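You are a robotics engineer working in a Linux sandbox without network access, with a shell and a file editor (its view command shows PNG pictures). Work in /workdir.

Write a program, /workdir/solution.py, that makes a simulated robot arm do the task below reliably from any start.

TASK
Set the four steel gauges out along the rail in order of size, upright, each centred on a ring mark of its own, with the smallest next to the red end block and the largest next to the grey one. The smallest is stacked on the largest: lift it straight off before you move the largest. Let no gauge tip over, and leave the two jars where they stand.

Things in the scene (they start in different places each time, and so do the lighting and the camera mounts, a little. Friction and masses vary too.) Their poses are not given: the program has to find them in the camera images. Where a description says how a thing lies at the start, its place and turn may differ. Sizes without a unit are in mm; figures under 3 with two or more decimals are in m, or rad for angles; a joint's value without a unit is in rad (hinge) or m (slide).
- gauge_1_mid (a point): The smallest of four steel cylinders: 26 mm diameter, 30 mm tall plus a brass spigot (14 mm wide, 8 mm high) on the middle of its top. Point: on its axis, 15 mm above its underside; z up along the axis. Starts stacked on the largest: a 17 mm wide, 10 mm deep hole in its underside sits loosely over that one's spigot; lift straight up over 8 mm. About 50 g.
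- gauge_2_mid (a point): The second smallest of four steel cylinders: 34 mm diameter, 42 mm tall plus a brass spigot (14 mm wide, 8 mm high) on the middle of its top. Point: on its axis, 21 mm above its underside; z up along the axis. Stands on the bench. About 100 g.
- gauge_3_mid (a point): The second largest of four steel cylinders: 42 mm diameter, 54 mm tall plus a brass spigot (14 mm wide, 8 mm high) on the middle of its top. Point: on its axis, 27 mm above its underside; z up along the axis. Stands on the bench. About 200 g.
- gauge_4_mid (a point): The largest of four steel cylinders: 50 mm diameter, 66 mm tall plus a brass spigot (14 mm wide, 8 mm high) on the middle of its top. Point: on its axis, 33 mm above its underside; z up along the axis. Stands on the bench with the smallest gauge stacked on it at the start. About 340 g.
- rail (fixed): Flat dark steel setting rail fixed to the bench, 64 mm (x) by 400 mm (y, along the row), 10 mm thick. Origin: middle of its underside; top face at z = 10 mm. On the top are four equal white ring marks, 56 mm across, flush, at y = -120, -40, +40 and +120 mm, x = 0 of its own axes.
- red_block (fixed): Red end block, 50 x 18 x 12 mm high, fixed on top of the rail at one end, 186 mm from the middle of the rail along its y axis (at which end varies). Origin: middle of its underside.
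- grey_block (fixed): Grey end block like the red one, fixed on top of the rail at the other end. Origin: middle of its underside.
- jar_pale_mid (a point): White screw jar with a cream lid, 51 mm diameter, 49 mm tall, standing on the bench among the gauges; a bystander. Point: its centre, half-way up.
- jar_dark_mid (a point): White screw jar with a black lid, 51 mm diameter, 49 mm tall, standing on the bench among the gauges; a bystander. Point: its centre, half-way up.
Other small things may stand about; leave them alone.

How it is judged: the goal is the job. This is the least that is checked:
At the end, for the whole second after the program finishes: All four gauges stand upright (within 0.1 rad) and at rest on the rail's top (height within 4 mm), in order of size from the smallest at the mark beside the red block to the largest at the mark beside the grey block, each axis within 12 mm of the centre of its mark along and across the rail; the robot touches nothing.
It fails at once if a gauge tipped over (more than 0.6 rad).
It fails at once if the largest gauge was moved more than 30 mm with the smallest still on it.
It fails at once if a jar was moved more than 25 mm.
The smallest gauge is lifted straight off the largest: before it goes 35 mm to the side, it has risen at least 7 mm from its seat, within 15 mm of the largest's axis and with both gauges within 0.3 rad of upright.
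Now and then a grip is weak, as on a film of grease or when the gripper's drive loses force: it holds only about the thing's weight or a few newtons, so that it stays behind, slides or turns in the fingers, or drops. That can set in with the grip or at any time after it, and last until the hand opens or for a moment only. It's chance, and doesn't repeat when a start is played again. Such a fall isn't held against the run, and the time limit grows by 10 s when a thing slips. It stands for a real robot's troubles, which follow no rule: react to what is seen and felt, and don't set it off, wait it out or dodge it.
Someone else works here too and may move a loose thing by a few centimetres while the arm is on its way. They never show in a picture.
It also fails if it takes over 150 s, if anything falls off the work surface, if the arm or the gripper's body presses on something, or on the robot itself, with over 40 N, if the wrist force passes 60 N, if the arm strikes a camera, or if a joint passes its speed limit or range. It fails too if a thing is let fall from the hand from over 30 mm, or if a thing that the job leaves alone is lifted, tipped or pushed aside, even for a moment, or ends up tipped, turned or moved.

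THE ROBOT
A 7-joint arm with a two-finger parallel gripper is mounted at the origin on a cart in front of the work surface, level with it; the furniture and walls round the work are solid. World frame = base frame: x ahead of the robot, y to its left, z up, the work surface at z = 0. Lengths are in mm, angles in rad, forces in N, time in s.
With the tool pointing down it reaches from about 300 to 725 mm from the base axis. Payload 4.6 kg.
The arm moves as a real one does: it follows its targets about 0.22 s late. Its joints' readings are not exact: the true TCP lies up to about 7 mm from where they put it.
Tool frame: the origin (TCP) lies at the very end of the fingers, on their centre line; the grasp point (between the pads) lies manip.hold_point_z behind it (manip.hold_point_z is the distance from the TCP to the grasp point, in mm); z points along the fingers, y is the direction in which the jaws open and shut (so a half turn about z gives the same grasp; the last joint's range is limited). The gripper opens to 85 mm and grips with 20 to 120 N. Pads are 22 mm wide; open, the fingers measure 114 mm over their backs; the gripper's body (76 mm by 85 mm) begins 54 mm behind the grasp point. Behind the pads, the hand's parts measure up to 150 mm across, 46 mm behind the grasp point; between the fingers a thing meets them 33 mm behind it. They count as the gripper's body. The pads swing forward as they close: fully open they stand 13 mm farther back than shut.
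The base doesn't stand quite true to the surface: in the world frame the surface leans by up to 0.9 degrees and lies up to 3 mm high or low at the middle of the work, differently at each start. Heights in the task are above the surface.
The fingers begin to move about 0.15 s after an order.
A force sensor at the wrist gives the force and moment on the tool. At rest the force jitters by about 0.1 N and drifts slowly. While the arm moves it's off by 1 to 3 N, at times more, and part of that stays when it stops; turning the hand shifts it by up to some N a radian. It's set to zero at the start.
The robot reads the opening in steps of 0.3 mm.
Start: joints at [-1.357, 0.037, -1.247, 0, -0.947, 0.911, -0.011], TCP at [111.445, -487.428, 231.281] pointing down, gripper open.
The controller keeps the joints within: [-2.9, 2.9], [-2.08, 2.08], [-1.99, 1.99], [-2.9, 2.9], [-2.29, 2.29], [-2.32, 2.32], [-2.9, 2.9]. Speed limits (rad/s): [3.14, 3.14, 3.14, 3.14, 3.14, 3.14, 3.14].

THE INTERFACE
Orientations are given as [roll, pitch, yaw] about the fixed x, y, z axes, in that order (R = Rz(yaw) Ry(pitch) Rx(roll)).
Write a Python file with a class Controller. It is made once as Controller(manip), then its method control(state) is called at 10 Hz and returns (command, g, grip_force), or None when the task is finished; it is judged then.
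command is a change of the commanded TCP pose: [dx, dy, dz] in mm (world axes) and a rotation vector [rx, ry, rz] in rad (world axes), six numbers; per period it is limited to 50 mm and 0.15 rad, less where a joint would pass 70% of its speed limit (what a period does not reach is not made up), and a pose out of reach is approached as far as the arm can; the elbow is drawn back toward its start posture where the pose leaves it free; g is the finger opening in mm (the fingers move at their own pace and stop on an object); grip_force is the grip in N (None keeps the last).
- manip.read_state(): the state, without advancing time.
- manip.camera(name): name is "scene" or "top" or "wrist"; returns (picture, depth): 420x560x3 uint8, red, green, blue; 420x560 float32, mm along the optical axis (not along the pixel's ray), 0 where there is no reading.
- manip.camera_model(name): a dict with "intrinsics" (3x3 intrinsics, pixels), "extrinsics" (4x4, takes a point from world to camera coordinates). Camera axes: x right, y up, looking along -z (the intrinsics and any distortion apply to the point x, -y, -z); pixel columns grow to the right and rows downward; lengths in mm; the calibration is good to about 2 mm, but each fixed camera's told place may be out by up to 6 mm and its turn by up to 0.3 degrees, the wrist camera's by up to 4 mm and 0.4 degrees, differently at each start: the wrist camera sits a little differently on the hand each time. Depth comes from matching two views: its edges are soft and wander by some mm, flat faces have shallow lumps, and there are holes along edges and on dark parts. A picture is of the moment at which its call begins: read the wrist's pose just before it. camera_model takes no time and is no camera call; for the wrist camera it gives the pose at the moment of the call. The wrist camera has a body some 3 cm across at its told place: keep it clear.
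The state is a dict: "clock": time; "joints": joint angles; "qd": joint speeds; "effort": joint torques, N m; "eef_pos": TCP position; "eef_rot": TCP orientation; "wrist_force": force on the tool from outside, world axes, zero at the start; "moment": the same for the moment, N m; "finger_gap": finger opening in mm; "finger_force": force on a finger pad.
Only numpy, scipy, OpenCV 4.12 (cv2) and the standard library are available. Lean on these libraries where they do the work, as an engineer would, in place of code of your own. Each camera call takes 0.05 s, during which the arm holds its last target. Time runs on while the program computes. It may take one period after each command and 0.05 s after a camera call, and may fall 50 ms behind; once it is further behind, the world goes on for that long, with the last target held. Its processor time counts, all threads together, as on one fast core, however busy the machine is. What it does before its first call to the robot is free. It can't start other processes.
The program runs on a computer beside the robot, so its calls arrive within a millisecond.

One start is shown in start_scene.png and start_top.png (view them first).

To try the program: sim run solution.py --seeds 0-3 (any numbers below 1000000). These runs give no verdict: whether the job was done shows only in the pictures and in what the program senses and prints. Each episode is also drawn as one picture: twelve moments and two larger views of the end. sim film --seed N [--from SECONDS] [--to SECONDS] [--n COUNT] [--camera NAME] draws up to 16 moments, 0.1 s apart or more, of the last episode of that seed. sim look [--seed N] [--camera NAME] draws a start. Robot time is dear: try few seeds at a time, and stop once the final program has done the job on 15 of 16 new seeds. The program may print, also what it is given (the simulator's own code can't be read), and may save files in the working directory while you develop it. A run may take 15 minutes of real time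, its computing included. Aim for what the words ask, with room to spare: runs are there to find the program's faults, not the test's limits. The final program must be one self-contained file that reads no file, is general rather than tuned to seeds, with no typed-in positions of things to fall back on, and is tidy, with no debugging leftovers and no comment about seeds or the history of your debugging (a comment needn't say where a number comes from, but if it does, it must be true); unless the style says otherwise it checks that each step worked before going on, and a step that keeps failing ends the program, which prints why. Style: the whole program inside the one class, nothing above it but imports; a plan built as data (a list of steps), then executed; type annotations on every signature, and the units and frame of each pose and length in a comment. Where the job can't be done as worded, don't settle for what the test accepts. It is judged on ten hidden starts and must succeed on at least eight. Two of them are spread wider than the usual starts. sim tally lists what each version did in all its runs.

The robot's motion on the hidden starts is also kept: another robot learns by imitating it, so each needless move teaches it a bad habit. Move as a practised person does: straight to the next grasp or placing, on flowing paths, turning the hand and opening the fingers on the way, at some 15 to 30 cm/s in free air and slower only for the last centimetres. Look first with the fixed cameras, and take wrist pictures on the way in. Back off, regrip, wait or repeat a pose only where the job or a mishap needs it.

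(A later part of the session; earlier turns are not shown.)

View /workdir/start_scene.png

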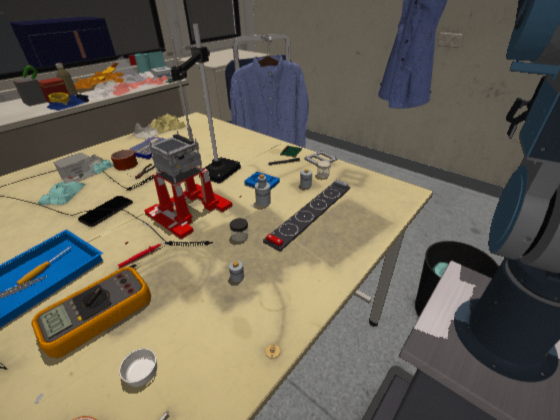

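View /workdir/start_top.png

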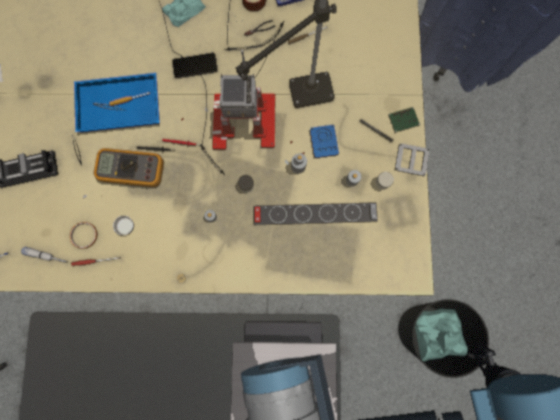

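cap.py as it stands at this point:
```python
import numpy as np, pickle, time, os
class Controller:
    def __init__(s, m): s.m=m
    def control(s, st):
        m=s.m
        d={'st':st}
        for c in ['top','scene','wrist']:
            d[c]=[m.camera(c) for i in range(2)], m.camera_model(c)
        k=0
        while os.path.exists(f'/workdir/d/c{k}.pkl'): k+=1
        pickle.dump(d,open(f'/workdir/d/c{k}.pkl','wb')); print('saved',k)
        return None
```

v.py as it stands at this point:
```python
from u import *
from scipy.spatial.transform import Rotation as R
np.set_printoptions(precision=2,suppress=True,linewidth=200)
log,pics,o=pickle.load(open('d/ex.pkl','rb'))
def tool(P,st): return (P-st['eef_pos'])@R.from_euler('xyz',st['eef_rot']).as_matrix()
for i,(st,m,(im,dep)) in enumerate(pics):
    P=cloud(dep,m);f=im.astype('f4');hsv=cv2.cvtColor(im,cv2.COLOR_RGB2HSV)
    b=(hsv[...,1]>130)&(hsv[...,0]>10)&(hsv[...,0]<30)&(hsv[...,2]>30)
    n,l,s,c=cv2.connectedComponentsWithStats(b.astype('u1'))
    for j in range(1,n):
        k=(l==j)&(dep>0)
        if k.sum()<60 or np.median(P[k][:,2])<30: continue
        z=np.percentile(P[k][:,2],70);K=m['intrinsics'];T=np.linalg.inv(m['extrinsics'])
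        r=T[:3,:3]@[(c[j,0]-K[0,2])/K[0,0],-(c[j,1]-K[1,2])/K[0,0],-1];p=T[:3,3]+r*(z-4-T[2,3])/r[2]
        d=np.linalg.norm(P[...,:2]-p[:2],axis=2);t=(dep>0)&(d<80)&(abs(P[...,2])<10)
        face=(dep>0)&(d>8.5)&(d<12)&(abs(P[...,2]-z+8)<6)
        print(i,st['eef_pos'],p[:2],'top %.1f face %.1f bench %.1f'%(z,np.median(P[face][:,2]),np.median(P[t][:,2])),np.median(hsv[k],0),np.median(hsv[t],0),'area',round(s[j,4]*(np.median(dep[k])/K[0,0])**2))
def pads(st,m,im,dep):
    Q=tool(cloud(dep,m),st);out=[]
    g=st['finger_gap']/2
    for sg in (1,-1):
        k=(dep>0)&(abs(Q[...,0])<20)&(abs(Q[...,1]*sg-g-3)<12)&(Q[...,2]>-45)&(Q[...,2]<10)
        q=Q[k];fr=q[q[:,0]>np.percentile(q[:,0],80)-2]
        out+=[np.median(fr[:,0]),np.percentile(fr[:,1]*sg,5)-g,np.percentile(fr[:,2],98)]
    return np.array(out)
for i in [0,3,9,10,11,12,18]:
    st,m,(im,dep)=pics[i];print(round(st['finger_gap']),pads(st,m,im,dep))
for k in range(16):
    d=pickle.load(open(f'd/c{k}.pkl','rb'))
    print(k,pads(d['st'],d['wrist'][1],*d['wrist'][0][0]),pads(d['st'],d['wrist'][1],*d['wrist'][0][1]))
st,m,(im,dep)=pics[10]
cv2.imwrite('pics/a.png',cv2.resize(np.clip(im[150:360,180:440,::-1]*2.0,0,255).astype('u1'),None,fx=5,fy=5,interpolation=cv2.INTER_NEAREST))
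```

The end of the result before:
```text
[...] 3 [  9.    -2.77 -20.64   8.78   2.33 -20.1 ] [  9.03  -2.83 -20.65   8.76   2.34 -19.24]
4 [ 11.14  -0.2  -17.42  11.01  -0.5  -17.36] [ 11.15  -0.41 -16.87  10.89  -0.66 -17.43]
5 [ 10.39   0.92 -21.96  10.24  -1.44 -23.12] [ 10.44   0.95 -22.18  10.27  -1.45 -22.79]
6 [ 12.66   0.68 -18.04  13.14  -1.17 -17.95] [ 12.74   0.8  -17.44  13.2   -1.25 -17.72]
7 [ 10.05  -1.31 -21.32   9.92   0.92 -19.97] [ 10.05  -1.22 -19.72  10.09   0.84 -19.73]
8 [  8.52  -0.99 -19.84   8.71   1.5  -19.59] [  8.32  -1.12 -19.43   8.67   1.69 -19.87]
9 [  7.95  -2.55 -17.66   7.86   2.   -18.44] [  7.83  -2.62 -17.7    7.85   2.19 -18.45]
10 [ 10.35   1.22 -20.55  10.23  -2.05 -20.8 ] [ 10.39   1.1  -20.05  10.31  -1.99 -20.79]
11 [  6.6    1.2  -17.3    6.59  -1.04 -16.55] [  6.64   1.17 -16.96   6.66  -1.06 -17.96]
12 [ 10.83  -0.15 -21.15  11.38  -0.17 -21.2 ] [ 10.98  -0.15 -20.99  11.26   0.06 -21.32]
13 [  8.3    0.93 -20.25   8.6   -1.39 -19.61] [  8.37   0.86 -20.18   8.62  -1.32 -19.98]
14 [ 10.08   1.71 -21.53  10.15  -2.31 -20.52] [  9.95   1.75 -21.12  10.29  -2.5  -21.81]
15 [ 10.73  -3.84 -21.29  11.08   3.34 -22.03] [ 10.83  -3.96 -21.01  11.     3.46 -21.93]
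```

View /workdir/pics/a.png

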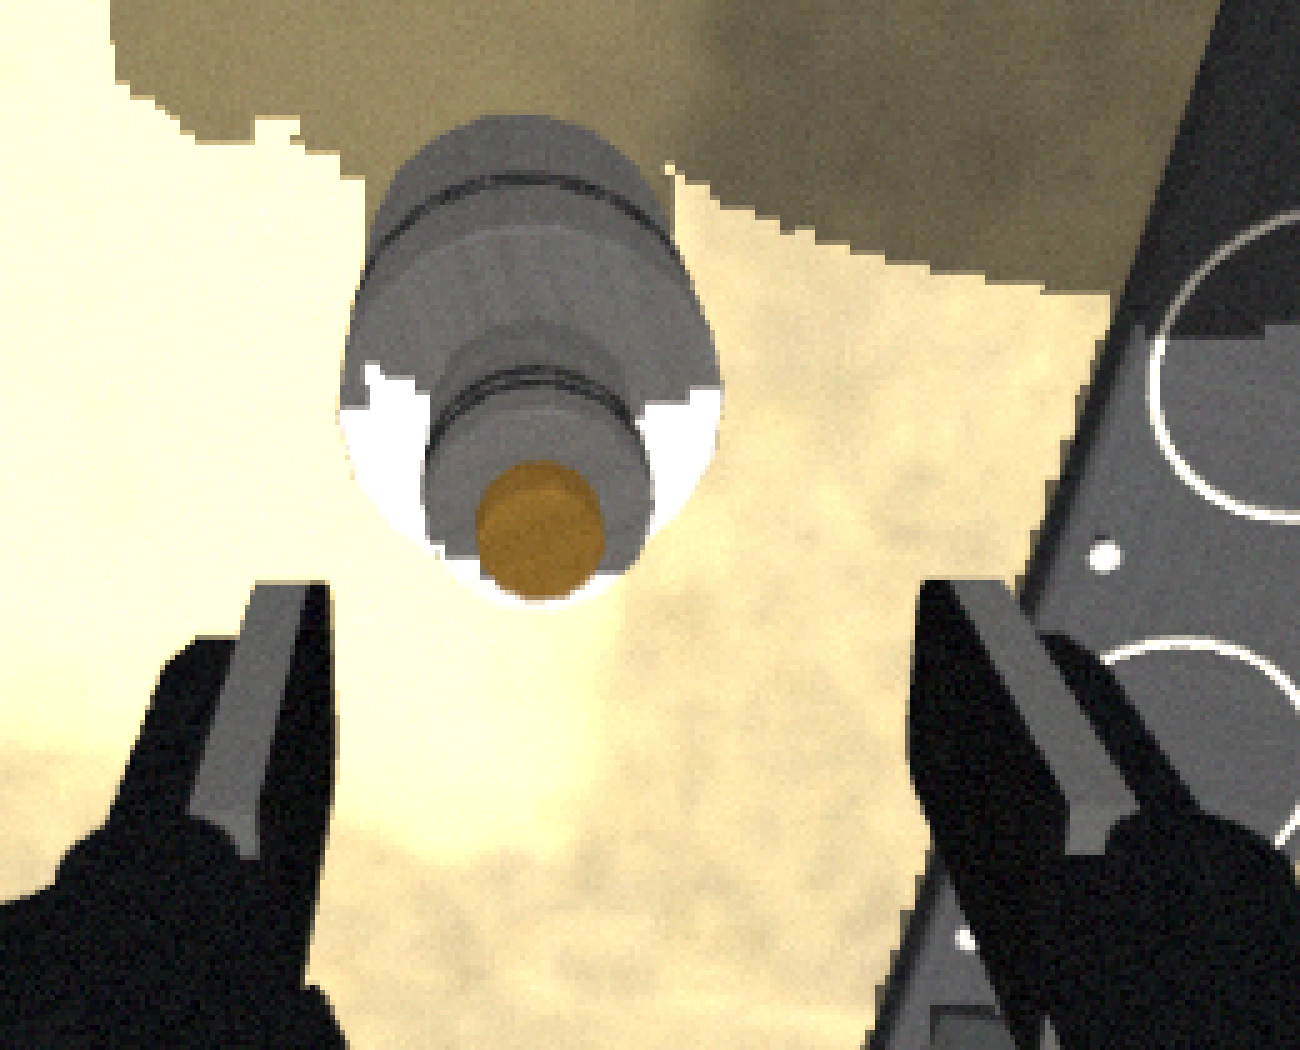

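```bash
cd /workdir; cat > solution.py <<'E'
from collections import Counter
from types import SimpleNamespace
from typing import Any, Generator, Iterator, Optional

import cv2
import numpy as np
from scipy.optimize import linear_sum_assignment
from scipy.spatial.transform import Rotation


class Controller:
    """Sets four gauges out on the rail, the smallest beside the red block.

    Lengths are in mm, angles in rad, times in s, forces in N. A "pose" is
    [x, y, z, yaw] of the downward-pointing TCP in the world frame. A "height"
    is measured from the bench. Gauges are numbered 0 (smallest) to 3.
    """

    Command = tuple[np.ndarray, float, float]
    # A step yields commands, and returns None if it worked or else what went wrong.
    Step = Generator[Command, None, Optional[str]]

    # The things (mm).
    DIAMETER = (26.0, 34.0, 42.0, 50.0)
    LENGTH = (30.0, 42.0, 54.0, 66.0)  # of the body, without the spigot
    SPIGOT = 8.0  # its height
    JAR = (51.0, 49.0)  # diameter, height
    RAIL = (64.0, 400.0, 10.0)  # width, length, thickness
    MARKS = (120.0, 40.0, -40.0, -120.0)  # along the rail, positive towards the red block
    BLOCK = 186.0  # along the rail, from its middle
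    RING_RADIUS = 27.0  # to the middle of the white line

    # The hand.
    PAD_CORNER = (9.5, 0.0, -20.0)  # mm, tool frame: the open pads, as a truly mounted camera sees them
    GRIP_DEPTH = (25.0, 27.0, 28.0, 29.0)  # mm from the top of the body down to the TCP
    GRIP_FORCE = 40.0  # N
    TOUCH_FORCE = 8.0  # N
    PLAY = 24.0  # mm of opening beyond the diameter, on the way in

    # The motion.
    SPEED = 290.0  # mm/s, peak
    ACCELERATION = 900.0  # mm/s^2, peak
    TURN_RATE = 0.9  # rad/s, peak
    CARRY_HEIGHT = 42.0  # mm, of the carried gauge's underside
    HEADROOM = 16.0  # mm over whatever is passed
    SEARCH_HEIGHT = 190.0  # mm, of the TCP when looking for a lost gauge

    ON_MARK = 6.0  # mm from the centre of the mark
    MAX_FAILURES = 4  # of one step

    def __init__(self, manip: Any) -> None:
        self.manip = manip
        self.plan: list[tuple[str, Optional[int]]] = [
            ("survey", None),
            ("pick", 0), ("place", 0),
            ("pick", 1), ("place", 1),
            ("pick", 2), ("place", 2),
            ("pick", 3), ("place", 3),
            ("withdraw", None),
            ("inspect", None),
        ]
        self.program = self._execute()
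        self.state: dict = {}
        self.time = 0.0  # s, the strokes' own clock

        self.commanded = np.zeros(4)  # pose last sent
        self.goal = np.zeros(4)  # pose at which the strokes end
        self.strokes: list[SimpleNamespace] = []
        self.opening = 85.0  # mm

        self.rays: dict[str, np.ndarray] = {}
        self.mount_error = np.zeros(3)  # mm, tool frame
        self.last_look = -1.0  # s
        self.bench = np.zeros(3)  # world: z = bench @ [x, y, 1], mm
        self.clutter = np.zeros((0, 3))  # rows of world x, y and height, mm
        self.jars = np.zeros((0, 2))  # world x, y, mm
        self.marks = np.zeros((4, 2))  # world x, y, mm; one for each gauge
        self.mark_seen = np.zeros(4, bool)
        self.spigots = np.zeros((4, 3))  # world x, y and height of each spigot's top, mm
        self.seen_at = np.full(4, -np.inf)  # s
        self.held: Optional[int] = None
        self.in_hand = np.zeros(3)  # mm, tool frame: top of the held gauge's spigot

    def control(self, state: dict) -> Optional[Command]:
        if self.state:
            self.time += min(state["clock"] - self.state["clock"], 0.15)
        else:
            self.commanded = np.append(state["eef_pos"], state["eef_rot"][2])
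            self.goal = self.commanded.copy()
        self.state = state
        return next(self.program, None)

    # ------------------------------------------------------------------ the plan

    def _execute(self) -> Iterator[Command]:
        """Runs the plan. A step that fails is put back, behind what it needs first."""
        failures: Counter = Counter()
        while self.plan:
            step = name, k = self.plan.pop(0)
            action = getattr(self, "_" + name)
            trouble = yield from (action() if k is None else action(k))
            if trouble is None:
                continue
            failures[step] += 1
            label = name if k is None else f"{name} gauge {k + 1}"
            print(f"{self.state['clock']:.1f} s, {label}: {trouble}")
            if failures[step] >= self.MAX_FAILURES:
                print(f"Giving up: '{label}' failed {failures[step]} times.")
                yield from self._withdraw()
                return
            self.plan[:0] = self._remedy(name, k) + [step]
        print("All four gauges stand on their marks.")

    def _remedy(self, name: str, k: Optional[int]) -> list[tuple[str, Optional[int]]]:
        """The steps to take before a failed step is tried again."""
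        if name == "place":
            return [("pick", k)]
        if name == "inspect":
            astray = [j for j in range(4) if not self._on_mark(j)]
            return [(verb, j) for j in astray for verb in ("pick", "place")] + [("withdraw", None)]
        return []

    # ------------------------------------------------------------------ the steps

    def _survey(self) -> Step:
        """Finds the rail and everything that stands, from the top camera."""
        self._calibrate_wrist()
        view = self._view("top")
        yield self._tick()
        if view is None:
            return "the bench is not in the picture"
        self.bench = view.bench
        if not self._find_rail(view):
            return "the rail was not found"
        if not self._find_things(view):
            return "not all gauges were found"
        return None

    def _pick(self, k: int) -> Step:
        """Goes to gauge k, following it with the wrist camera, grips it and lifts it."""
        trouble = yield from self._approach(k)
        if trouble or self._on_mark(k):
            return trouble
        if k == 3 and self._stacked():
            self.plan[:0] = [("pick", 0), ("place", 0), ("pick", 3)]
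            return None
        trouble = yield from self._straddle(k)
        return trouble or (yield from self._grip_and_lift(k))

    def _approach(self, k: int) -> Step:
        """Brings the open hand over gauge k; ends while it is still coming down."""
        opening = self.DIAMETER[k] + self.PLAY
        grasp = self._grasp_pose(k, self.goal[3])
        grasp[3] = self._best_yaw(grasp, opening, k)
        self._travel(self._hover_pose(k, grasp[3]), max(opening, self.opening))
        searched = False
        while True:
            self._glance()
            if np.linalg.norm(self.state["eef_pos"][:2] - self.strokes_from[:2]) > 25 or self._time_left() < 0.4:
                self.opening = opening
            hover = self._hover_pose(k, self.goal[3])
            fresh = self.time - self.seen_at[k] < 0.3
            if fresh and (searched or np.linalg.norm(hover[:2] - self.goal[:2]) > 60):
                return (yield from self._approach(k))
            if fresh:
                self._steer(hover)
                if self._time_left() < 0.35 and self._miss(hover) < 25:
                    return None
            elif self._at_rest():
                if searched:
                    return "it is nowhere to be seen"
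                searched = True
                self._stroke(self._above(self.goal[:2], self.SEARCH_HEIGHT, self.goal[3]) - self.goal)
            yield self._tick()

    def _straddle(self, k: int) -> Step:
        """Lowers the fingers to either side of gauge k."""
        deadline = self.time + 3.0
        while self._miss(self.goal) > 14 and self.time < deadline:
            yield self._tick()
        self._stroke(self._grasp_pose(k, self.goal[3]) - self.goal, speed=110.0)
        force = self.state["wrist_force"][2]
        while self.time < deadline:
            yield self._tick()
            self._glance()
            grasp = self._grasp_pose(k, self.goal[3])
            if np.linalg.norm(grasp[:2] - self.goal[:2]) > 8:
                self._halt()
                return "it was moved"
            if self.state["wrist_force"][2] - force > self.TOUCH_FORCE:
                self._halt()
                return "the fingers touched something"
            self._steer(grasp)
            if self._miss(grasp) < 1.5 and self.state["eef_pos"][2] - grasp[2] < 6:
                return None
        self._halt()
        return "the arm did not get there"

    def _grip_and_lift(self, k: int) -> Step:
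        """Closes the fingers, lifts straight up, and sees that the gauge comes along."""
        self.opening = self.DIAMETER[k] - 8  # stops short of the spigot if the body is lost
        start, gap = self.time, np.inf
        while self.time - start < 1.5 and (self.time - start < 0.3 or gap - self.state["finger_gap"] > 0.7):
            gap = self.state["finger_gap"]
            yield self._tick()
        if abs(self.state["finger_gap"] - self.DIAMETER[k]) > 4:
            yield from self._release(k)
            return "the fingers did not close on it"

        seat = self.state["eef_pos"][2]  # world z, mm
        self.held = k
        self.in_hand = np.array([0.0, 0.0, -self.GRIP_DEPTH[k] - self.SPIGOT])
        self._look()
        gripped = self.in_hand[2]
        stacked = k == 0 and self._stacked()
        self._stroke(np.array([0.0, 0.0, 24.0 if stacked else 32.0, 0.0]))
        while not self._at_rest():
            yield self._tick()
            rise = self.state["eef_pos"][2] - seat
            if rise > 4:
                self._look()
                sunk = self.in_hand[2] - gripped
                if self._dropped(k) or sunk > 0.6 * rise:
                    break
                if rise - sunk > (self.SPIGOT + 2 if stacked else 4):
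                    return None
        self._halt()
        if not self._dropped(k):
            yield from self._lower(self.state["eef_pos"][2] - (self.state["eef_pos"][2] - seat) + self.in_hand[2] - gripped)
        yield from self._release(k)
        return "it stayed behind"

    def _place(self, k: int) -> Step:
        """Carries gauge k to its mark, stands it there, lets go and checks it."""
        if self.held != k:
            return None if self._on_mark(k) else "it is not in the hand"
        yaw = self._best_yaw(self._seat_pose(k, self.goal[3]), self.DIAMETER[k] + self.PLAY, k)
        above = np.array([0.0, 0.0, 14.0, 0.0])
        self._travel(self._seat_pose(k, yaw) + above, self.opening)
        while self._time_left() > 0.15 or (self._miss(self.goal) > 10 and not self._at_rest()):
            yield self._tick()
            if self._dropped(k):
                self._halt()
                self.spigots[k] = [*self.state["eef_pos"][:2], self.LENGTH[k] + self.SPIGOT]
                self.held = None
                return "it slipped out of the fingers"
            self._glance()
            self._steer(self._seat_pose(k, yaw) + above)

        self._steer(self._seat_pose(k, yaw) + above)
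        yield from self._lower(self._seat_pose(k, yaw)[2])
        yield from self._release(k)
        self._look()
        if self.seen_at[k] < self.time:
            return "it is not to be seen on the rail"
        return None if self._on_mark(k) else "it is not on its mark"

    def _lower(self, z: float) -> Iterator[Command]:
        """Lowers the TCP to world z (mm), or until the held gauge is felt to stand."""
        self._stroke(np.array([0.0, 0.0, z - 0.5 - self.goal[2], 0.0]), speed=45.0)
        force = self.state["wrist_force"][2]
        while self.state["eef_pos"][2] > z + 0.7 and not self._at_rest():
            yield self._tick()
            if self.state["wrist_force"][2] - force > self.TOUCH_FORCE:
                self._halt()
                self._stroke(np.array([0.0, 0.0, self.state["eef_pos"][2] - self.goal[2], 0.0]))
                return

    def _release(self, k: int) -> Iterator[Command]:
        """Opens the fingers until they are clear of gauge k."""
        self.opening = self.DIAMETER[k] + self.PLAY
        self.held = None
        deadline = self.time + 1.0
        while self.state["finger_gap"] < self.DIAMETER[k] + 6 and self.time < deadline:
            yield self._tick()

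    def _withdraw(self) -> Step:
        """Raises the hand clear of the gauges, unless it is already."""
        clear = self._above(self.goal[:2], self.RAIL[2] + self.LENGTH[3] + self.SPIGOT + 45, self.goal[3])
        if clear[2] > self.goal[2]:
            self._stroke(clear - self.goal)
        while self._time_left() > -0.2:
            yield self._tick()
        return None

    def _inspect(self) -> Step:
        """Checks the whole row once more, with the scene camera."""
        view = self._view("scene")
        yield self._tick()
        if view is None:
            return "the bench is not in the picture"
        offsets = np.full((4, 2), np.nan)  # mm, world, from each mark to its gauge's top
        for k, mark in enumerate(self.marks):
            level = np.abs(view.height - self.RAIL[2] - self.LENGTH[k] - 4) < 8
            around = view.points[level][:, :2] - mark
            around = around[np.linalg.norm(around, axis=1) < 42]
            if len(around) >= 10:
                offsets[k] = around.mean(axis=0)
        if np.isnan(offsets).all():
            return "the row is not to be seen"
        offsets -= np.nanmedian(offsets, axis=0)  # takes out the camera's own error
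        for k, offset in enumerate(offsets):
            if not np.linalg.norm(offset) < 14:
                self.spigots[k, :2] = self.marks[k] + np.nan_to_num(offset, nan=self.ON_MARK)
        astray = [k + 1 for k in range(4) if not self._on_mark(k)]
        return f"gauges {astray} seem out of place" if astray else None

    # ------------------------------------------------------------------ poses and checks

    def _above(self, xy: np.ndarray, height: float, yaw: float) -> np.ndarray:
        """The pose at a height (mm) over the bench at world xy (mm)."""
        return np.array([xy[0], xy[1], self.bench @ [xy[0], xy[1], 1.0] + height, yaw])

    def _hover_pose(self, k: int, yaw: float) -> np.ndarray:
        """The pose with the fingertips just over gauge k."""
        return self._above(self.spigots[k, :2], self.spigots[k, 2] + self.HEADROOM, yaw)

    def _grasp_pose(self, k: int, yaw: float) -> np.ndarray:
        """The pose with the pads beside the upper part of gauge k."""
        return self._above(self.spigots[k, :2], self.spigots[k, 2] - self.SPIGOT - self.GRIP_DEPTH[k], yaw)

    def _seat_pose(self, k: int, yaw: float) -> np.ndarray:
        """The pose at which the held gauge k stands on its mark."""
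        offset = Rotation.from_euler("xyz", [np.pi, 0.0, yaw]).apply(self.in_hand)  # mm, world
        pose = self._above(self.marks[k], self.RAIL[2] + self.LENGTH[k] + self.SPIGOT, yaw)
        pose[:3] -= offset
        return pose

    def _on_mark(self, k: int) -> bool:
        height = self.spigots[k, 2] - self.SPIGOT - self.LENGTH[k]  # mm, of its underside
        return bool(np.linalg.norm(self.spigots[k, :2] - self.marks[k]) < self.ON_MARK
                    and abs(height - self.RAIL[2]) < 4)

    def _on_rail(self, xy: np.ndarray) -> bool:
        """Whether world xy (mm) lies over the rail."""
        along = self.marks[0] - self.marks[3]
        along = along / np.linalg.norm(along)
        offset = xy - self.marks.mean(axis=0)
        return bool(abs(offset @ along) < self.RAIL[1] / 2
                    and abs(offset @ [-along[1], along[0]]) < self.RAIL[0] / 2)

    def _stacked(self) -> bool:
        return bool(self.spigots[0, 2] > self.LENGTH[3] + self.LENGTH[0])

    def _dropped(self, k: int) -> bool:
        return bool(self.state["finger_gap"] < self.DIAMETER[k] - 5)

    # ------------------------------------------------------------------ motion
    # The commanded pose is a sum of smooth strokes that may overlap in time, so
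    # corners are rounded and a correction blends into a move that is under way.

    @staticmethod
    def _ease(share: np.ndarray) -> np.ndarray:
        """Share of a stroke's length covered at a share of its time."""
        share = np.clip(share, 0.0, 1.0)
        return share * share * (3 - 2 * share)

    @staticmethod
    def _unease(share: np.ndarray) -> np.ndarray:
        """The inverse of _ease."""
        return 0.5 - np.sin(np.arcsin(1 - 2 * np.clip(share, 0.0, 1.0)) / 3)

    def _duration(self, length: float, turn: float = 0.0, speed: float = SPEED) -> float:
        """Time (s) for a stroke of a length (mm) and turn (rad) at a peak speed (mm/s)."""
        return max(1.5 * length / speed, np.sqrt(6 * length / self.ACCELERATION),
                   1.5 * abs(turn) / self.TURN_RATE, 0.2)

    def _stroke(self, change: np.ndarray, speed: float = SPEED, delay: float = 0.0,
                duration: Optional[float] = None, bow: Any = 0.0) -> None:
        """Adds a change of pose; bow is its sideways bulge half-way (mm, world)."""
        duration = duration or self._duration(np.linalg.norm(change[:3]), change[3], speed)
        self.strokes.append(SimpleNamespace(start=self.time + delay, duration=duration, change=change, bow=bow))
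        self.goal = self.goal + change

    def _steer(self, pose: np.ndarray) -> None:
        """Lets the move under way end at pose instead."""
        change = pose - self.goal
        length = np.linalg.norm(change[:3])
        if length > 0.7:
            self._stroke(change, duration=max(self._duration(length), self._time_left() - 0.4))

    def _halt(self) -> None:
        self.strokes = [SimpleNamespace(start=self.time, duration=0.01, change=np.zeros(4), bow=0.0)]
        self.goal = self.commanded.copy()

    def _time_left(self) -> float:
        """Time (s) until the strokes end; negative once they have."""
        return max((s.start + s.duration for s in self.strokes), default=0.0) - self.time

    def _at_rest(self) -> bool:
        return self._time_left() < -0.5

    def _miss(self, pose: np.ndarray) -> float:
        """Horizontal distance (mm) from the TCP to a pose."""
        return float(np.linalg.norm(self.state["eef_pos"][:2] - pose[:2]))

    def _tick(self) -> Command:
        """The command that follows the strokes for one period."""
        target = self.goal.copy()
        for s in self.strokes:
            done = self._ease((self.time + 0.1 - s.start) / s.duration)
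            target += (done - 1) * s.change + 4 * done * (1 - done) * s.bow
        step = target - self.commanded
        step /= max(1.0, np.linalg.norm(step[:3]) / 48, abs(step[3]) / 0.145)
        self.commanded = self.commanded + step
        return np.array([*step[:3], 0.0, 0.0, step[3]]), self.opening, self.GRIP_FORCE

    def _travel(self, end: np.ndarray, opening: float) -> None:
        """Starts one flowing move up, across and down to the pose end, clear of everything."""
        start = self.strokes_from = self.goal.copy()
        across = (end - start) * [1, 1, 0, 1]
        length = np.linalg.norm(across[:2])
        side = np.array([-across[1], across[0], 0.0, 0.0]) / max(length, 1.0)
        done = np.linspace(0.0, 1.0, int(length / 12) + 3)[:, None]
        from_ends = np.minimum(done, 1 - done)[:, 0] * length  # mm
        obstacles = self._obstacles(self.held)
        level = self._above((start + end)[:2] / 2, 0.0, 0.0)[2]  # world z of the bench, mm

        # A load is taken round things rather than over them if that is no great detour.
        routes = []
        for bulge in (0.0,) if self.held is None else (0.0, 0.1, -0.1, 0.2, -0.2, 0.3, -0.3):
            bow = side * bulge * length
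            path = start + done * across + 4 * done * (1 - done) * bow
            floor = level + self._floor(path, obstacles, opening, np.minimum(6 + from_ends / 3, 35))
            way = np.linalg.norm(np.diff(path[:, :2], axis=0), axis=1).sum()
            if np.linalg.norm(path[1:-1, :2], axis=1).min() > 330 or not routes:
                routes.append((way + 3 * floor.max() + 0.1 * abs(bulge) * length, way, bow, floor))
        _, way, bow, floor = min(routes, key=lambda route: route[0])
        if self.held is not None:
            hang = self.LENGTH[self.held] + self.SPIGOT + self.in_hand[2]  # mm, TCP to underside
            floor = np.maximum(floor, level + hang + np.minimum(20 + from_ends / 2, self.CARRY_HEIGHT))
        if length < 6:
            floor[:] = min(start[2], end[2])

        cruise = max(floor.max() + 3, start[2], end[2]) if length >= 6 else max(start[2], end[2])
        rise, fall = cruise - start[2], cruise - end[2]
        t_rise, t_fall = self._duration(rise), self._duration(fall, speed=200.0)
        t_across = self._duration(way, across[3])
        passed = t_across * self._unease(done[:, 0])  # s, when each point of the path is reached
        wait = max(0.0, np.max(t_rise * self._unease((floor - start[2]) / max(rise, 1e-3)) - passed))
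        allowed = passed - t_fall * self._unease((cruise - floor) / max(fall, 1e-3))
        self._stroke(np.array([0.0, 0.0, rise, 0.0]), duration=t_rise)
        self._stroke(across, delay=wait, duration=t_across, bow=bow)
        self._stroke(np.array([0.0, 0.0, -fall, 0.0]), delay=max(wait + allowed.max(), t_rise), duration=t_fall)

    def _obstacles(self, without: Optional[int]) -> np.ndarray:
        """All that stands, but for one gauge: rows of world x, y, height and radius (mm)."""
        discs = [[*self.spigots[k], self.DIAMETER[k] / 2] for k in range(4) if k != without]
        discs += [[*xy, self.JAR[1], self.JAR[0] / 2] for xy in self.jars]
        return np.vstack([discs, np.column_stack([self.clutter, np.full(len(self.clutter), 6.0)])])

    def _gaps(self, poses: np.ndarray, obstacles: np.ndarray, opening: float) -> Iterator[tuple[np.ndarray, float]]:
        """For each part of the hand: its horizontal distance (mm) to each obstacle at
        each pose, and how far (mm) its lowest point is above the TCP."""
        # Rounded boxes in the tool frame (mm): centre x, half x, half y, rounding, lowest point.
        parts = [(0, 11, opening / 2 + 14, 0, 0),  # pads
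                 (0, 18, min(opening / 2 + 34, 75), 0, 32),  # links
                 (0, 20, 75, 0, 58),  # knuckles
                 (0, 0, 0, 50, 72),  # body
                 (50, 35, 10, 25, 115),  # camera and its bracket
                 (0, 0, 0, 65, 160)]  # wrist
        if self.held is not None:
            parts.append((0, 0, 0, self.DIAMETER[self.held] / 2,
                          -self.LENGTH[self.held] - self.SPIGOT - self.in_hand[2]))
        dx, dy = obstacles[:, 0] - poses[:, :1], obstacles[:, 1] - poses[:, 1:2]
        cos, sin = np.cos(poses[:, 3:]), np.sin(poses[:, 3:])
        x, y = dx * cos + dy * sin, np.abs(dx * sin - dy * cos)
        for centre, half_x, half_y, rounding, lowest in parts:
            distance = np.hypot(np.maximum(np.abs(x - centre) - half_x, 0), np.maximum(y - half_y, 0))
            yield distance - rounding - obstacles[:, 3], lowest

    def _floor(self, path: np.ndarray, obstacles: np.ndarray, opening: float, margin: np.ndarray) -> np.ndarray:
        """The least safe TCP height (mm) at each pose of a path, with a margin (mm) to the side."""
        near = np.all((obstacles[:, :2] > path[:, :2].min(axis=0) - 170)
                      & (obstacles[:, :2] < path[:, :2].max(axis=0) + 170), axis=1)
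        obstacles = obstacles[near]
        floor = np.full(len(path), self.RAIL[2] + self.HEADROOM)
        for gap, lowest in self._gaps(path, obstacles, opening):
            needed = np.where(gap < margin[:, None], obstacles[:, 2] + self.HEADROOM - lowest, 0.0)
            floor = np.maximum(floor, needed.max(axis=1, initial=0.0))
        return floor

    def _best_yaw(self, pose: np.ndarray, opening: float, k: int) -> float:
        """The yaw nearest the present one that leaves the hand room at a pose around gauge k."""
        yaws = self.goal[3] + np.arange(-16, 17) * np.pi / 16
        yaws = yaws[np.abs(yaws - np.arctan2(pose[1], pose[0])) < 2.6]  # the last joint's range
        poses = np.column_stack([np.tile(pose[:3], (len(yaws), 1)), yaws])
        obstacles = self._obstacles(k)
        obstacles = obstacles[np.linalg.norm(obstacles[:, :2] - pose[:2], axis=1) > self.DIAMETER[k] / 2]
        height = pose[2] - self._above(pose[:2], 0.0, 0.0)[2]
        cost = 8 * np.abs(yaws - self.goal[3])
        for gap, lowest in self._gaps(poses, obstacles, opening):
            room = np.where(obstacles[:, 2] + 5 > height + lowest, gap, np.inf).min(axis=1)
            cost += np.maximum(22 - room, 0) ** 2 / 8
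        return float(yaws[np.argmin(cost)])

    # ------------------------------------------------------------------ seeing

    def _capture(self, camera: str) -> SimpleNamespace:
        """A picture, with a world point (mm) for each pixel; NaN where depth is missing."""
        state = self.manip.read_state()
        model = self.manip.camera_model(camera)
        picture, depth = self.manip.camera(camera)
        intrinsics, to_world = model["intrinsics"], np.linalg.inv(model["extrinsics"])
        if camera not in self.rays:
            rows, columns = np.indices(depth.shape)
            pixels = np.dstack([columns, rows, np.ones_like(rows)])
            self.rays[camera] = np.float32(pixels @ np.linalg.inv(intrinsics).T * [1, -1, -1])
        tool = Rotation.from_euler("xyz", state["eef_rot"]).as_matrix()
        if camera == "wrist":
            to_world[:3, 3] -= tool @ self.mount_error
        depth = np.where(depth > 0, depth, np.float32("nan"))
        points = cv2.transform(self.rays[camera] * depth[..., None], to_world[:3])
        return SimpleNamespace(picture=picture, depth=depth, points=points, intrinsics=intrinsics,
                               to_world=to_world, tcp=state["eef_pos"], tool=tool)

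    def _view(self, camera: str) -> Optional[SimpleNamespace]:
        """A capture with the bench plane fitted and each pixel's height (mm) over it."""
        view = self._capture(camera)
        points = view.points[::5, ::5].reshape(-1, 3).astype(float)
        points = points[(np.abs(points[:, 2]) < 35) & (points[:, 0] > 280) & (points[:, 0] < 900)]
        if len(points) < 1200:
            return None
        design = np.column_stack([points[:, :2], np.ones(len(points))])
        view.bench = np.array([0.0, 0.0, np.percentile(points[:, 2], 40)])
        for tolerance in (6, 4, 3, 2) if camera == "wrist" else (10, 6, 4, 4):
            level = np.abs(design @ view.bench - points[:, 2]) < tolerance
            view.bench = np.linalg.lstsq(design[level], points[level, 2], rcond=None)[0]
        view.height = cv2.transform(view.points, np.array([[-view.bench[0], -view.bench[1], 1, -view.bench[2]]]))
        return view

    def _rectify(self, view: SimpleNamespace, image: np.ndarray, corner: np.ndarray,
                 size: tuple[int, int], scale: float) -> np.ndarray:
        """Redraws an image on the plane of the rail's top: columns along world x and rows
        along world y from corner (mm), at scale mm per pixel."""
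        z = view.bench @ [*corner, 1.0] + self.RAIL[2]
        grid = np.array([[scale, 0, corner[0]], [0, scale, corner[1]],
                         [scale * view.bench[0], scale * view.bench[1], z], [0, 0, 1]])
        homography = view.intrinsics @ np.diag([1, -1, -1]) @ np.linalg.inv(view.to_world)[:3] @ grid
        return cv2.warpPerspective(image, homography, size, flags=cv2.INTER_LINEAR | cv2.WARP_INVERSE_MAP)

    def _calibrate_wrist(self) -> None:
        """Finds how the wrist camera is off its told place, from where it sees the open pads."""
        self.mount_error = np.zeros(3)
        view = self._capture("wrist")
        points = (view.points[view.depth < 200] - view.tcp) @ view.tool  # mm, tool frame
        corners = []
        for side in (1, -1):
            beyond = side * points[:, 1] - self.state["finger_gap"] / 2
            pad = points[(np.abs(points[:, 0]) < 20) & (np.abs(beyond - 3) < 12) & (np.abs(points[:, 2] + 18) < 27)]
            if len(pad) < 100:
                return
            edge = pad[pad[:, 0] > np.percentile(pad[:, 0], 80) - 2]  # the side facing the camera
            corners.append([np.median(edge[:, 0]), side * np.percentile(side * edge[:, 1], 5),
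                            np.percentile(edge[:, 2], 98)])
        self.mount_error = np.clip(np.mean(corners, axis=0) - self.PAD_CORNER, -5, 5)

    def _find_rail(self, view: SimpleNamespace) -> bool:
        """Matches a dark bar with four rings; its redder end tells the order of the marks."""
        corner, scale = np.array([100.0, -640.0]), 4.0  # mm, world; mm per pixel
        flat = np.float32(self._rectify(view, view.picture, corner, (200, 320), scale))
        grey = np.log(flat.mean(axis=2) + 10)
        y, x = np.mgrid[-56:57, -56:57] * scale
        best = (0.0, np.zeros(2), np.zeros(2))
        for angle in np.arange(0.0, np.pi, np.pi / 60):
            along, across = x * np.cos(angle) + y * np.sin(angle), np.abs(y * np.cos(angle) - x * np.sin(angle))
            outside = np.maximum(across - self.RAIL[0] / 2, np.abs(along) - self.RAIL[1] / 2)
            ring = np.abs(np.hypot(np.abs(np.abs(along) - 80) - 40, across) - self.RING_RADIUS)
            model = np.clip(outside / scale + 0.5, 0, 1) + 0.4 * np.clip(1 - ring / scale, 0, 1)
            used = outside < 20
            model = np.float32(used * (model - model[used].mean()))
            _, score, _, place = cv2.minMaxLoc(cv2.matchTemplate(grey, model / np.abs(model).sum(), cv2.TM_CCORR))
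            if score > best[0]:
                best = (score, corner + (np.array(place) + 56) * scale, np.array([np.cos(angle), np.sin(angle)]))
        _, middle, direction = best
        ends = [cv2.getRectSubPix(flat, (3, 3), tuple((middle + end * direction - corner) / scale)).mean(axis=(0, 1))
                for end in (self.BLOCK, -self.BLOCK)]
        contrast = ends[0][0] / ends[0].sum() - ends[1][0] / ends[1].sum()
        self.marks = middle + np.outer(self.MARKS, direction * np.sign(contrast))
        return bool(abs(contrast) > 0.08)

    def _find_things(self, view: SimpleNamespace) -> bool:
        """Tells the stack, the loose gauges and the jars by size and brass; the rest is clutter."""
        x, y = view.points[..., 0], view.points[..., 1]
        work = (x > 280) & (x < 950) & (np.abs(y) < 650)
        height = cv2.medianBlur(np.nan_to_num(view.height), 3)
        standing = cv2.morphologyEx(np.uint8(work & (height > 24)), cv2.MORPH_CLOSE, np.ones((3, 3)))
        _, labels, stats, _ = cv2.connectedComponentsWithStats(standing)
        colour = np.float32(view.picture)
        yellow = (colour[..., 0] - colour[..., 2]) / (colour.sum(axis=2) + 1)
        blobs = []  # world x, y, height, width (mm), and whether it shows brass
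        for label in np.flatnonzero((stats[:, 4] > 30) & (stats[:, 4] < 500)):
            blob = (labels == label) & work
            top = np.percentile(view.height[blob], 90)
            upper = view.points[blob & (view.height > 0.6 * top)][:, :2]
            widths = 4 * np.sqrt(np.linalg.eigvalsh(np.cov(view.points[blob][:, :2].T)))
            if widths[0] > 0.5 * widths[1] and np.linalg.norm(upper.mean(axis=0)) < 820:
                brass = np.ptp(np.percentile(yellow[blob & (view.height > 0.8 * top)], [25, 95])) > 0.085
                blobs.append([*upper.mean(axis=0), top, widths.mean(), brass])
        if len(blobs) < 3:
            return False
        blobs = np.array(blobs)
        stack = self.LENGTH[0] + self.LENGTH[3]
        wanted = np.array([[self.LENGTH[1] + 3, self.DIAMETER[1], 1], [self.LENGTH[2] + 3, self.DIAMETER[2], 1],
                           [stack - 4, self.DIAMETER[3], 1], [*self.JAR[::-1], 0], [*self.JAR[::-1], 0]])
        cost = (np.abs(wanted[:, None] - blobs[:, 2:]) * [1.0, 0.7, 20.0]).sum(axis=2)
        found = {i: blobs[j, :2] for i, j in zip(*linear_sum_assignment(np.minimum(cost, 35))) if cost[i, j] < 35}
        if not {0, 1, 2} <= found.keys():
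            return False
        self.spigots[:, :2] = [found[2], found[0], found[1], found[2]]
        self.spigots[:, 2] = np.array([stack, *self.LENGTH[1:]]) + self.SPIGOT
        self.jars = np.array([found[i] for i in (3, 4) if i in found]).reshape(-1, 2)

        clutter = np.column_stack([x.ravel(), y.ravel(), height.ravel()])[(work & (height > 18)).ravel()]
        for xy in found.values():
            clutter = clutter[np.linalg.norm(clutter[:, :2] - xy, axis=1) > 45]
        clutter = clutter[np.argsort(-clutter[:, 2])]
        _, highest = np.unique(np.round(clutter[:, :2] / 12), axis=0, return_index=True)
        self.clutter = clutter[highest]
        return True

    def _glance(self) -> None:
        """Looks, unless the last look was only a period ago."""
        if self.time - self.last_look > 0.2:
            self._look()

    def _look(self) -> None:
        """Takes a wrist picture and updates the bench, the gauges and the marks from it."""
        self.last_look = self.time
        view = self._view("wrist")
        if view is None:
            return
        self.bench = view.bench
        for spigot in self._find_spigots(view):
            in_tool = (spigot - view.tcp) @ view.tool
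            if self.held is not None and np.linalg.norm(in_tool[:2]) < 18 and in_tool[2] < 5:
                self.in_hand = in_tool
                continue
            height = spigot[2] - view.bench @ [*spigot[:2], 1.0]
            body = height - self.SPIGOT - self.RAIL[2] * self._on_rail(spigot[:2])
            errors = np.abs(np.array([*self.LENGTH, self.LENGTH[0] + self.LENGTH[3]]) - body)
            k = int(np.argmin(errors)) % 4
            if errors.min() < 5 and k != self.held:
                self.spigots[k], self.seen_at[k] = [*spigot[:2], height], self.time
                if np.argmin(errors) == 4:
                    self.spigots[3, :2] = spigot[:2]
        self._find_rings(view)

    def _find_spigots(self, view: SimpleNamespace) -> Iterator[np.ndarray]:
        """The middle of the top (mm, world) of each brass spigot that is in full view."""
        brass = cv2.inRange(cv2.cvtColor(view.picture, cv2.COLOR_RGB2HSV), (10, 130, 25), (32, 255, 255))
        brass[view.height < 4] = 0
        brass = cv2.morphologyEx(brass, cv2.MORPH_OPEN, np.ones((3, 3)))
        _, labels, stats, centres = cv2.connectedComponentsWithStats(brass)
        for label in np.flatnonzero((stats[:, 4] > 60) & (stats[:, 4] < 3000)):
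            left, top, width, height, area = stats[label]
            window = np.s_[top:top + height, left:left + width]
            pixels = (labels[window] == label) & np.isfinite(view.depth[window])
            if pixels.sum() < 0.4 * area or max(width, height) > 1.6 * min(width, height):
                continue
            scale = np.median(view.depth[window][pixels]) / view.intrinsics[0, 0]  # mm per pixel
            if 130 < area * scale ** 2 < 260:
                z = np.percentile(view.points[window][pixels][:, 2], 70)
                ray = view.to_world[:3, :3] @ (np.linalg.solve(view.intrinsics, [*centres[label], 1]) * [1, -1, -1])
                middle = view.to_world[:3, 3] + ray * (z - self.SPIGOT / 2 - view.to_world[2, 3]) / ray[2]
                yield np.array([middle[0], middle[1], z])

    def _find_rings(self, view: SimpleNamespace) -> None:
        """Corrects each mark whose white ring shows well enough in a wrist picture."""
        half, reach = 56, 22  # mm: half the window, and how far the ring is looked for
        grey = cv2.cvtColor(view.picture, cv2.COLOR_RGB2GRAY)
        grey[view.height > self.RAIL[2] + 5] = 0
        radius = np.hypot(*np.mgrid[reach - half:half - reach + 1, reach - half:half - reach + 1])
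        ring = np.float32(np.abs(radius - self.RING_RADIUS) < 1.5)
        for k in range(4):
            if np.linalg.norm(self.marks[k] - view.tcp[:2]) > (130 if self.mark_seen[k] else 300):
                continue
            corner = self.marks[k] - half
            flat = np.log(np.float32(self._rectify(view, grey, corner, (2 * half + 1, 2 * half + 1), 1.0)) + 4)
            white = cv2.morphologyEx(flat, cv2.MORPH_TOPHAT, np.ones((7, 7))) > 0.55
            place = cv2.minMaxLoc(cv2.matchTemplate(np.float32(white), ring, cv2.TM_CCORR))[3]
            centre = np.array(place, float) + half - reach
            pixels = np.argwhere(white)[:, ::-1]
            for _ in range(3):
                spokes = pixels - centre
                lengths = np.linalg.norm(spokes, axis=1)
                line = np.abs(lengths - self.RING_RADIUS) < 2.5
                spokes = spokes[line] / lengths[line, None]
                centre += np.linalg.lstsq(spokes, lengths[line] - self.RING_RADIUS, rcond=None)[0]
            sectors = np.unique(np.floor(np.arctan2(spokes[:, 1], spokes[:, 0]) * 30 / np.pi))
            if len(sectors) >= 36:  # of 60
                shift = corner + centre - self.marks[k]
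                self.mark_seen[k] = False
                self.marks[~self.mark_seen] += shift
                self.mark_seen[k] = True
E
cat > mk.py <<'E'
import sys
s=open('solution.py').read().replace('class Controller:','class Base:')
extra=open(sys.argv[1]).read() if len(sys.argv)>1 else ''
open('dev.py','w').write(s+'''
import pickle,time,os
np.set_printoptions(precision=1,suppress=True,linewidth=200)
class Dev(Base):
    def __init__(s,m):
        super().__init__(m);s.log=[];s.pics=[];s.cpu=[];s.id=os.urandom(3).hex()
        for n in ['survey','approach','straddle','grip_and_lift','place','lower','release','withdraw','inspect']: s.wrap(n)
    def wrap(s,n):
        f=getattr(s,'_'+n)
        def g(*a):
            t=s.state['clock'];ph=getattr(s,'ph','');s.ph=n;r=yield from f(*a);s.ph=ph
            if n in('survey',):print(s.id,'mount',s.mount_error,'marks',s.marks.ravel(),'sp',s.spigots[1:,:2].ravel(),len(s.clutter),len(s.jars))
            if n=='grip_and_lift':print(' grip',a,'%.1f'%t,s.spigots[a[0]],'yaw %.2f'%s.goal[3],'hand',s.in_hand,'gap %.1f'%s.state['finger_gap'],r)
            if n=='place':print(' place',a,'%.1f'%s.state['clock'],'err',s.spigots[a[0]]-[*s.marks[a[0]],18+s.LENGTH[a[0]]],'yaw %.2f'%s.goal[3],'hand',s.in_hand,s.mark_seen*1,r)
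            return r
        setattr(s,'_'+n,g)
    def _capture(s,c):
        v=super()._capture(c)
        s.pics.append(dict(c=c,t=s.state['clock'],picture=v.picture,depth=v.depth.astype('f2'),intrinsics=v.intrinsics,to_world=v.to_world,tcp=v.tcp,tool=v.tool,held=s.held));return v
    def control(s,st):
        t=time.process_time();r=super().control(st);s.cpu.append(time.process_time()-t)
        s.log.append(dict(st,ph=getattr(s,'ph',''),cmd=s.commanded.copy(),goal=s.goal.copy(),hand=s.in_hand.copy(),op=s.opening,sp=s.spigots.copy(),marks=s.marks.copy(),cpu=s.cpu[-1]))
        if r is None:
            print('cpu',np.sort(s.cpu)[-4:]*1000,np.median(s.cpu)*1000)
            pickle.dump((s.log,s.pics),open(f'/workdir/d/r_{s.id}.pkl','wb'))
        return r
class Controller(Dev): pass
'''+extra)
E
cat > off.py <<'E'
import pickle,numpy as np,time
from solution import Controller
np.set_printoptions(precision=1,suppress=True,linewidth=200)
class M:
    def __init__(s,d):s.d=d
    def read_state(s):return s.d['st']
    def camera_model(s,c):return s.d[c][1]
    def camera(s,c):return s.d[c][0][0]
for k in range(16):
    d=pickle.load(open(f'd/c{k}.pkl','rb'));c=Controller(M(d));t=time.process_time()
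    c.control(d['st']);c.control(d['st'])
    print(k,round(time.process_time()-t,2),c.plan[0],c.mount_error,c.marks[[0,3]].ravel(),c.spigots[1:,:2].ravel(),len(c.jars),len(c.clutter))
E
python3 off.py; python3 mk.py; df -h /workdir | tail -1
```

```text
0 0.1 ('place', 0) [-1.5  1.7 -0.4] [ 387.1 -253.4  436.9  -18.6] [ 709.2   77.4  529.2 -303.   547.7 -114.1] 2 439
1 0.09 ('place', 0) [-2.5  0.5  0.9] [ 473.2 -142.5  510.8   94.5] [ 540.5  223.5  637.6   88.8  598.  -130. ] 2 451
2 0.1 ('place', 0) [ 0.9  0.3 -0.4] [ 454.3 -239.8  441.7   -0.2] [557.7 381.9 651.5 130.9 559.5 -79.8] 2 462
3 0.09 ('place', 0) [-0.6 -2.5 -0.4] [448.5 -99.3 423.5 139.3] [569.3 380.  618.5  52.1 588.3 147.9] 2 440
4 0.08 ('place', 0) [1.6 0.1 2.6] [ 448.9 -137.4  399.1   97.4] [ 679.8  192.1  652.2 -196.8  677.    97.9] 2 465
5 0.08 ('place', 0) [ 0.8  1.2 -2.5] [ 477.2 -170.5  514.8   66.5] [ 668.6  252.8  627.3   59.9  632.1 -238.3] 2 448
6 0.09 ('place', 0) [3.4 0.9 2. ] [452.5 275.3 427.5  36.7] [ 506.7  -36.6  562.9 -186.9  631.8  154. ] 2 449
7 0.1 ('place', 0) [ 0.5 -1.1 -0.6] [431.5 -47.3 456.5 191.3] [ 670.9  178.9  590.2 -185.1  611.1  295.5] 2 456
8 0.1 ('place', 0) [-0.9 -1.2  0.3] [ 470.8   -1.5  433.2 -238.5] [ 613.8 -261.7  520.8  187.4  698.8   43.9] 2 463
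9 0.09 ('place', 0) [-1.6 -2.3  2. ] [497.7 -87.8 510.3 151.8] [663.6 203.4 601.2 380.  621.5  -8.4] 2 418
10 0.1 ('place', 0) [ 0.8  1.6 -0.7] [ 487.5  123.3  512.5 -115.3] [ 684.1   97.3  567.9  114.9  609.8 -199.4] 2 435
11 0.1 ('place', 0) [-2.9  1.1  3.1] [476.5 163.3 451.5 -75.3] [482.  357.  629.2  -9.  654.1 118.2] 2 480
12 0.09 ('place', 0) [ 1.6  0.  -1.2] [437.2  13.5 474.8 250.5] [ 594.2 -294.1  683.2  128.3  549.2  409.7] 2 464
13 0.1 ('place', 0) [-1.   1.2  0.1] [ 421.2   98.5  458.8 -138.5] [ 675.8   89.3  483.3 -337.8  581.8 -237.3] 2 468
14 0.09 ('place', 0) [ 0.6  2.  -1. ] [451.5  36.7 476.5 275.3] [608.2 163.1 609.8 -41.2 675.  218.5] 2 448
15 0.09 ('place', 0) [ 1.4 -3.6 -1.7] [ 544.9   53.4  495.1 -181.4] [634.9  73.5 627.4 257.9 502.8 217.9] 2 459
/dev/vda        252G  2.4G   79G   3% /
```

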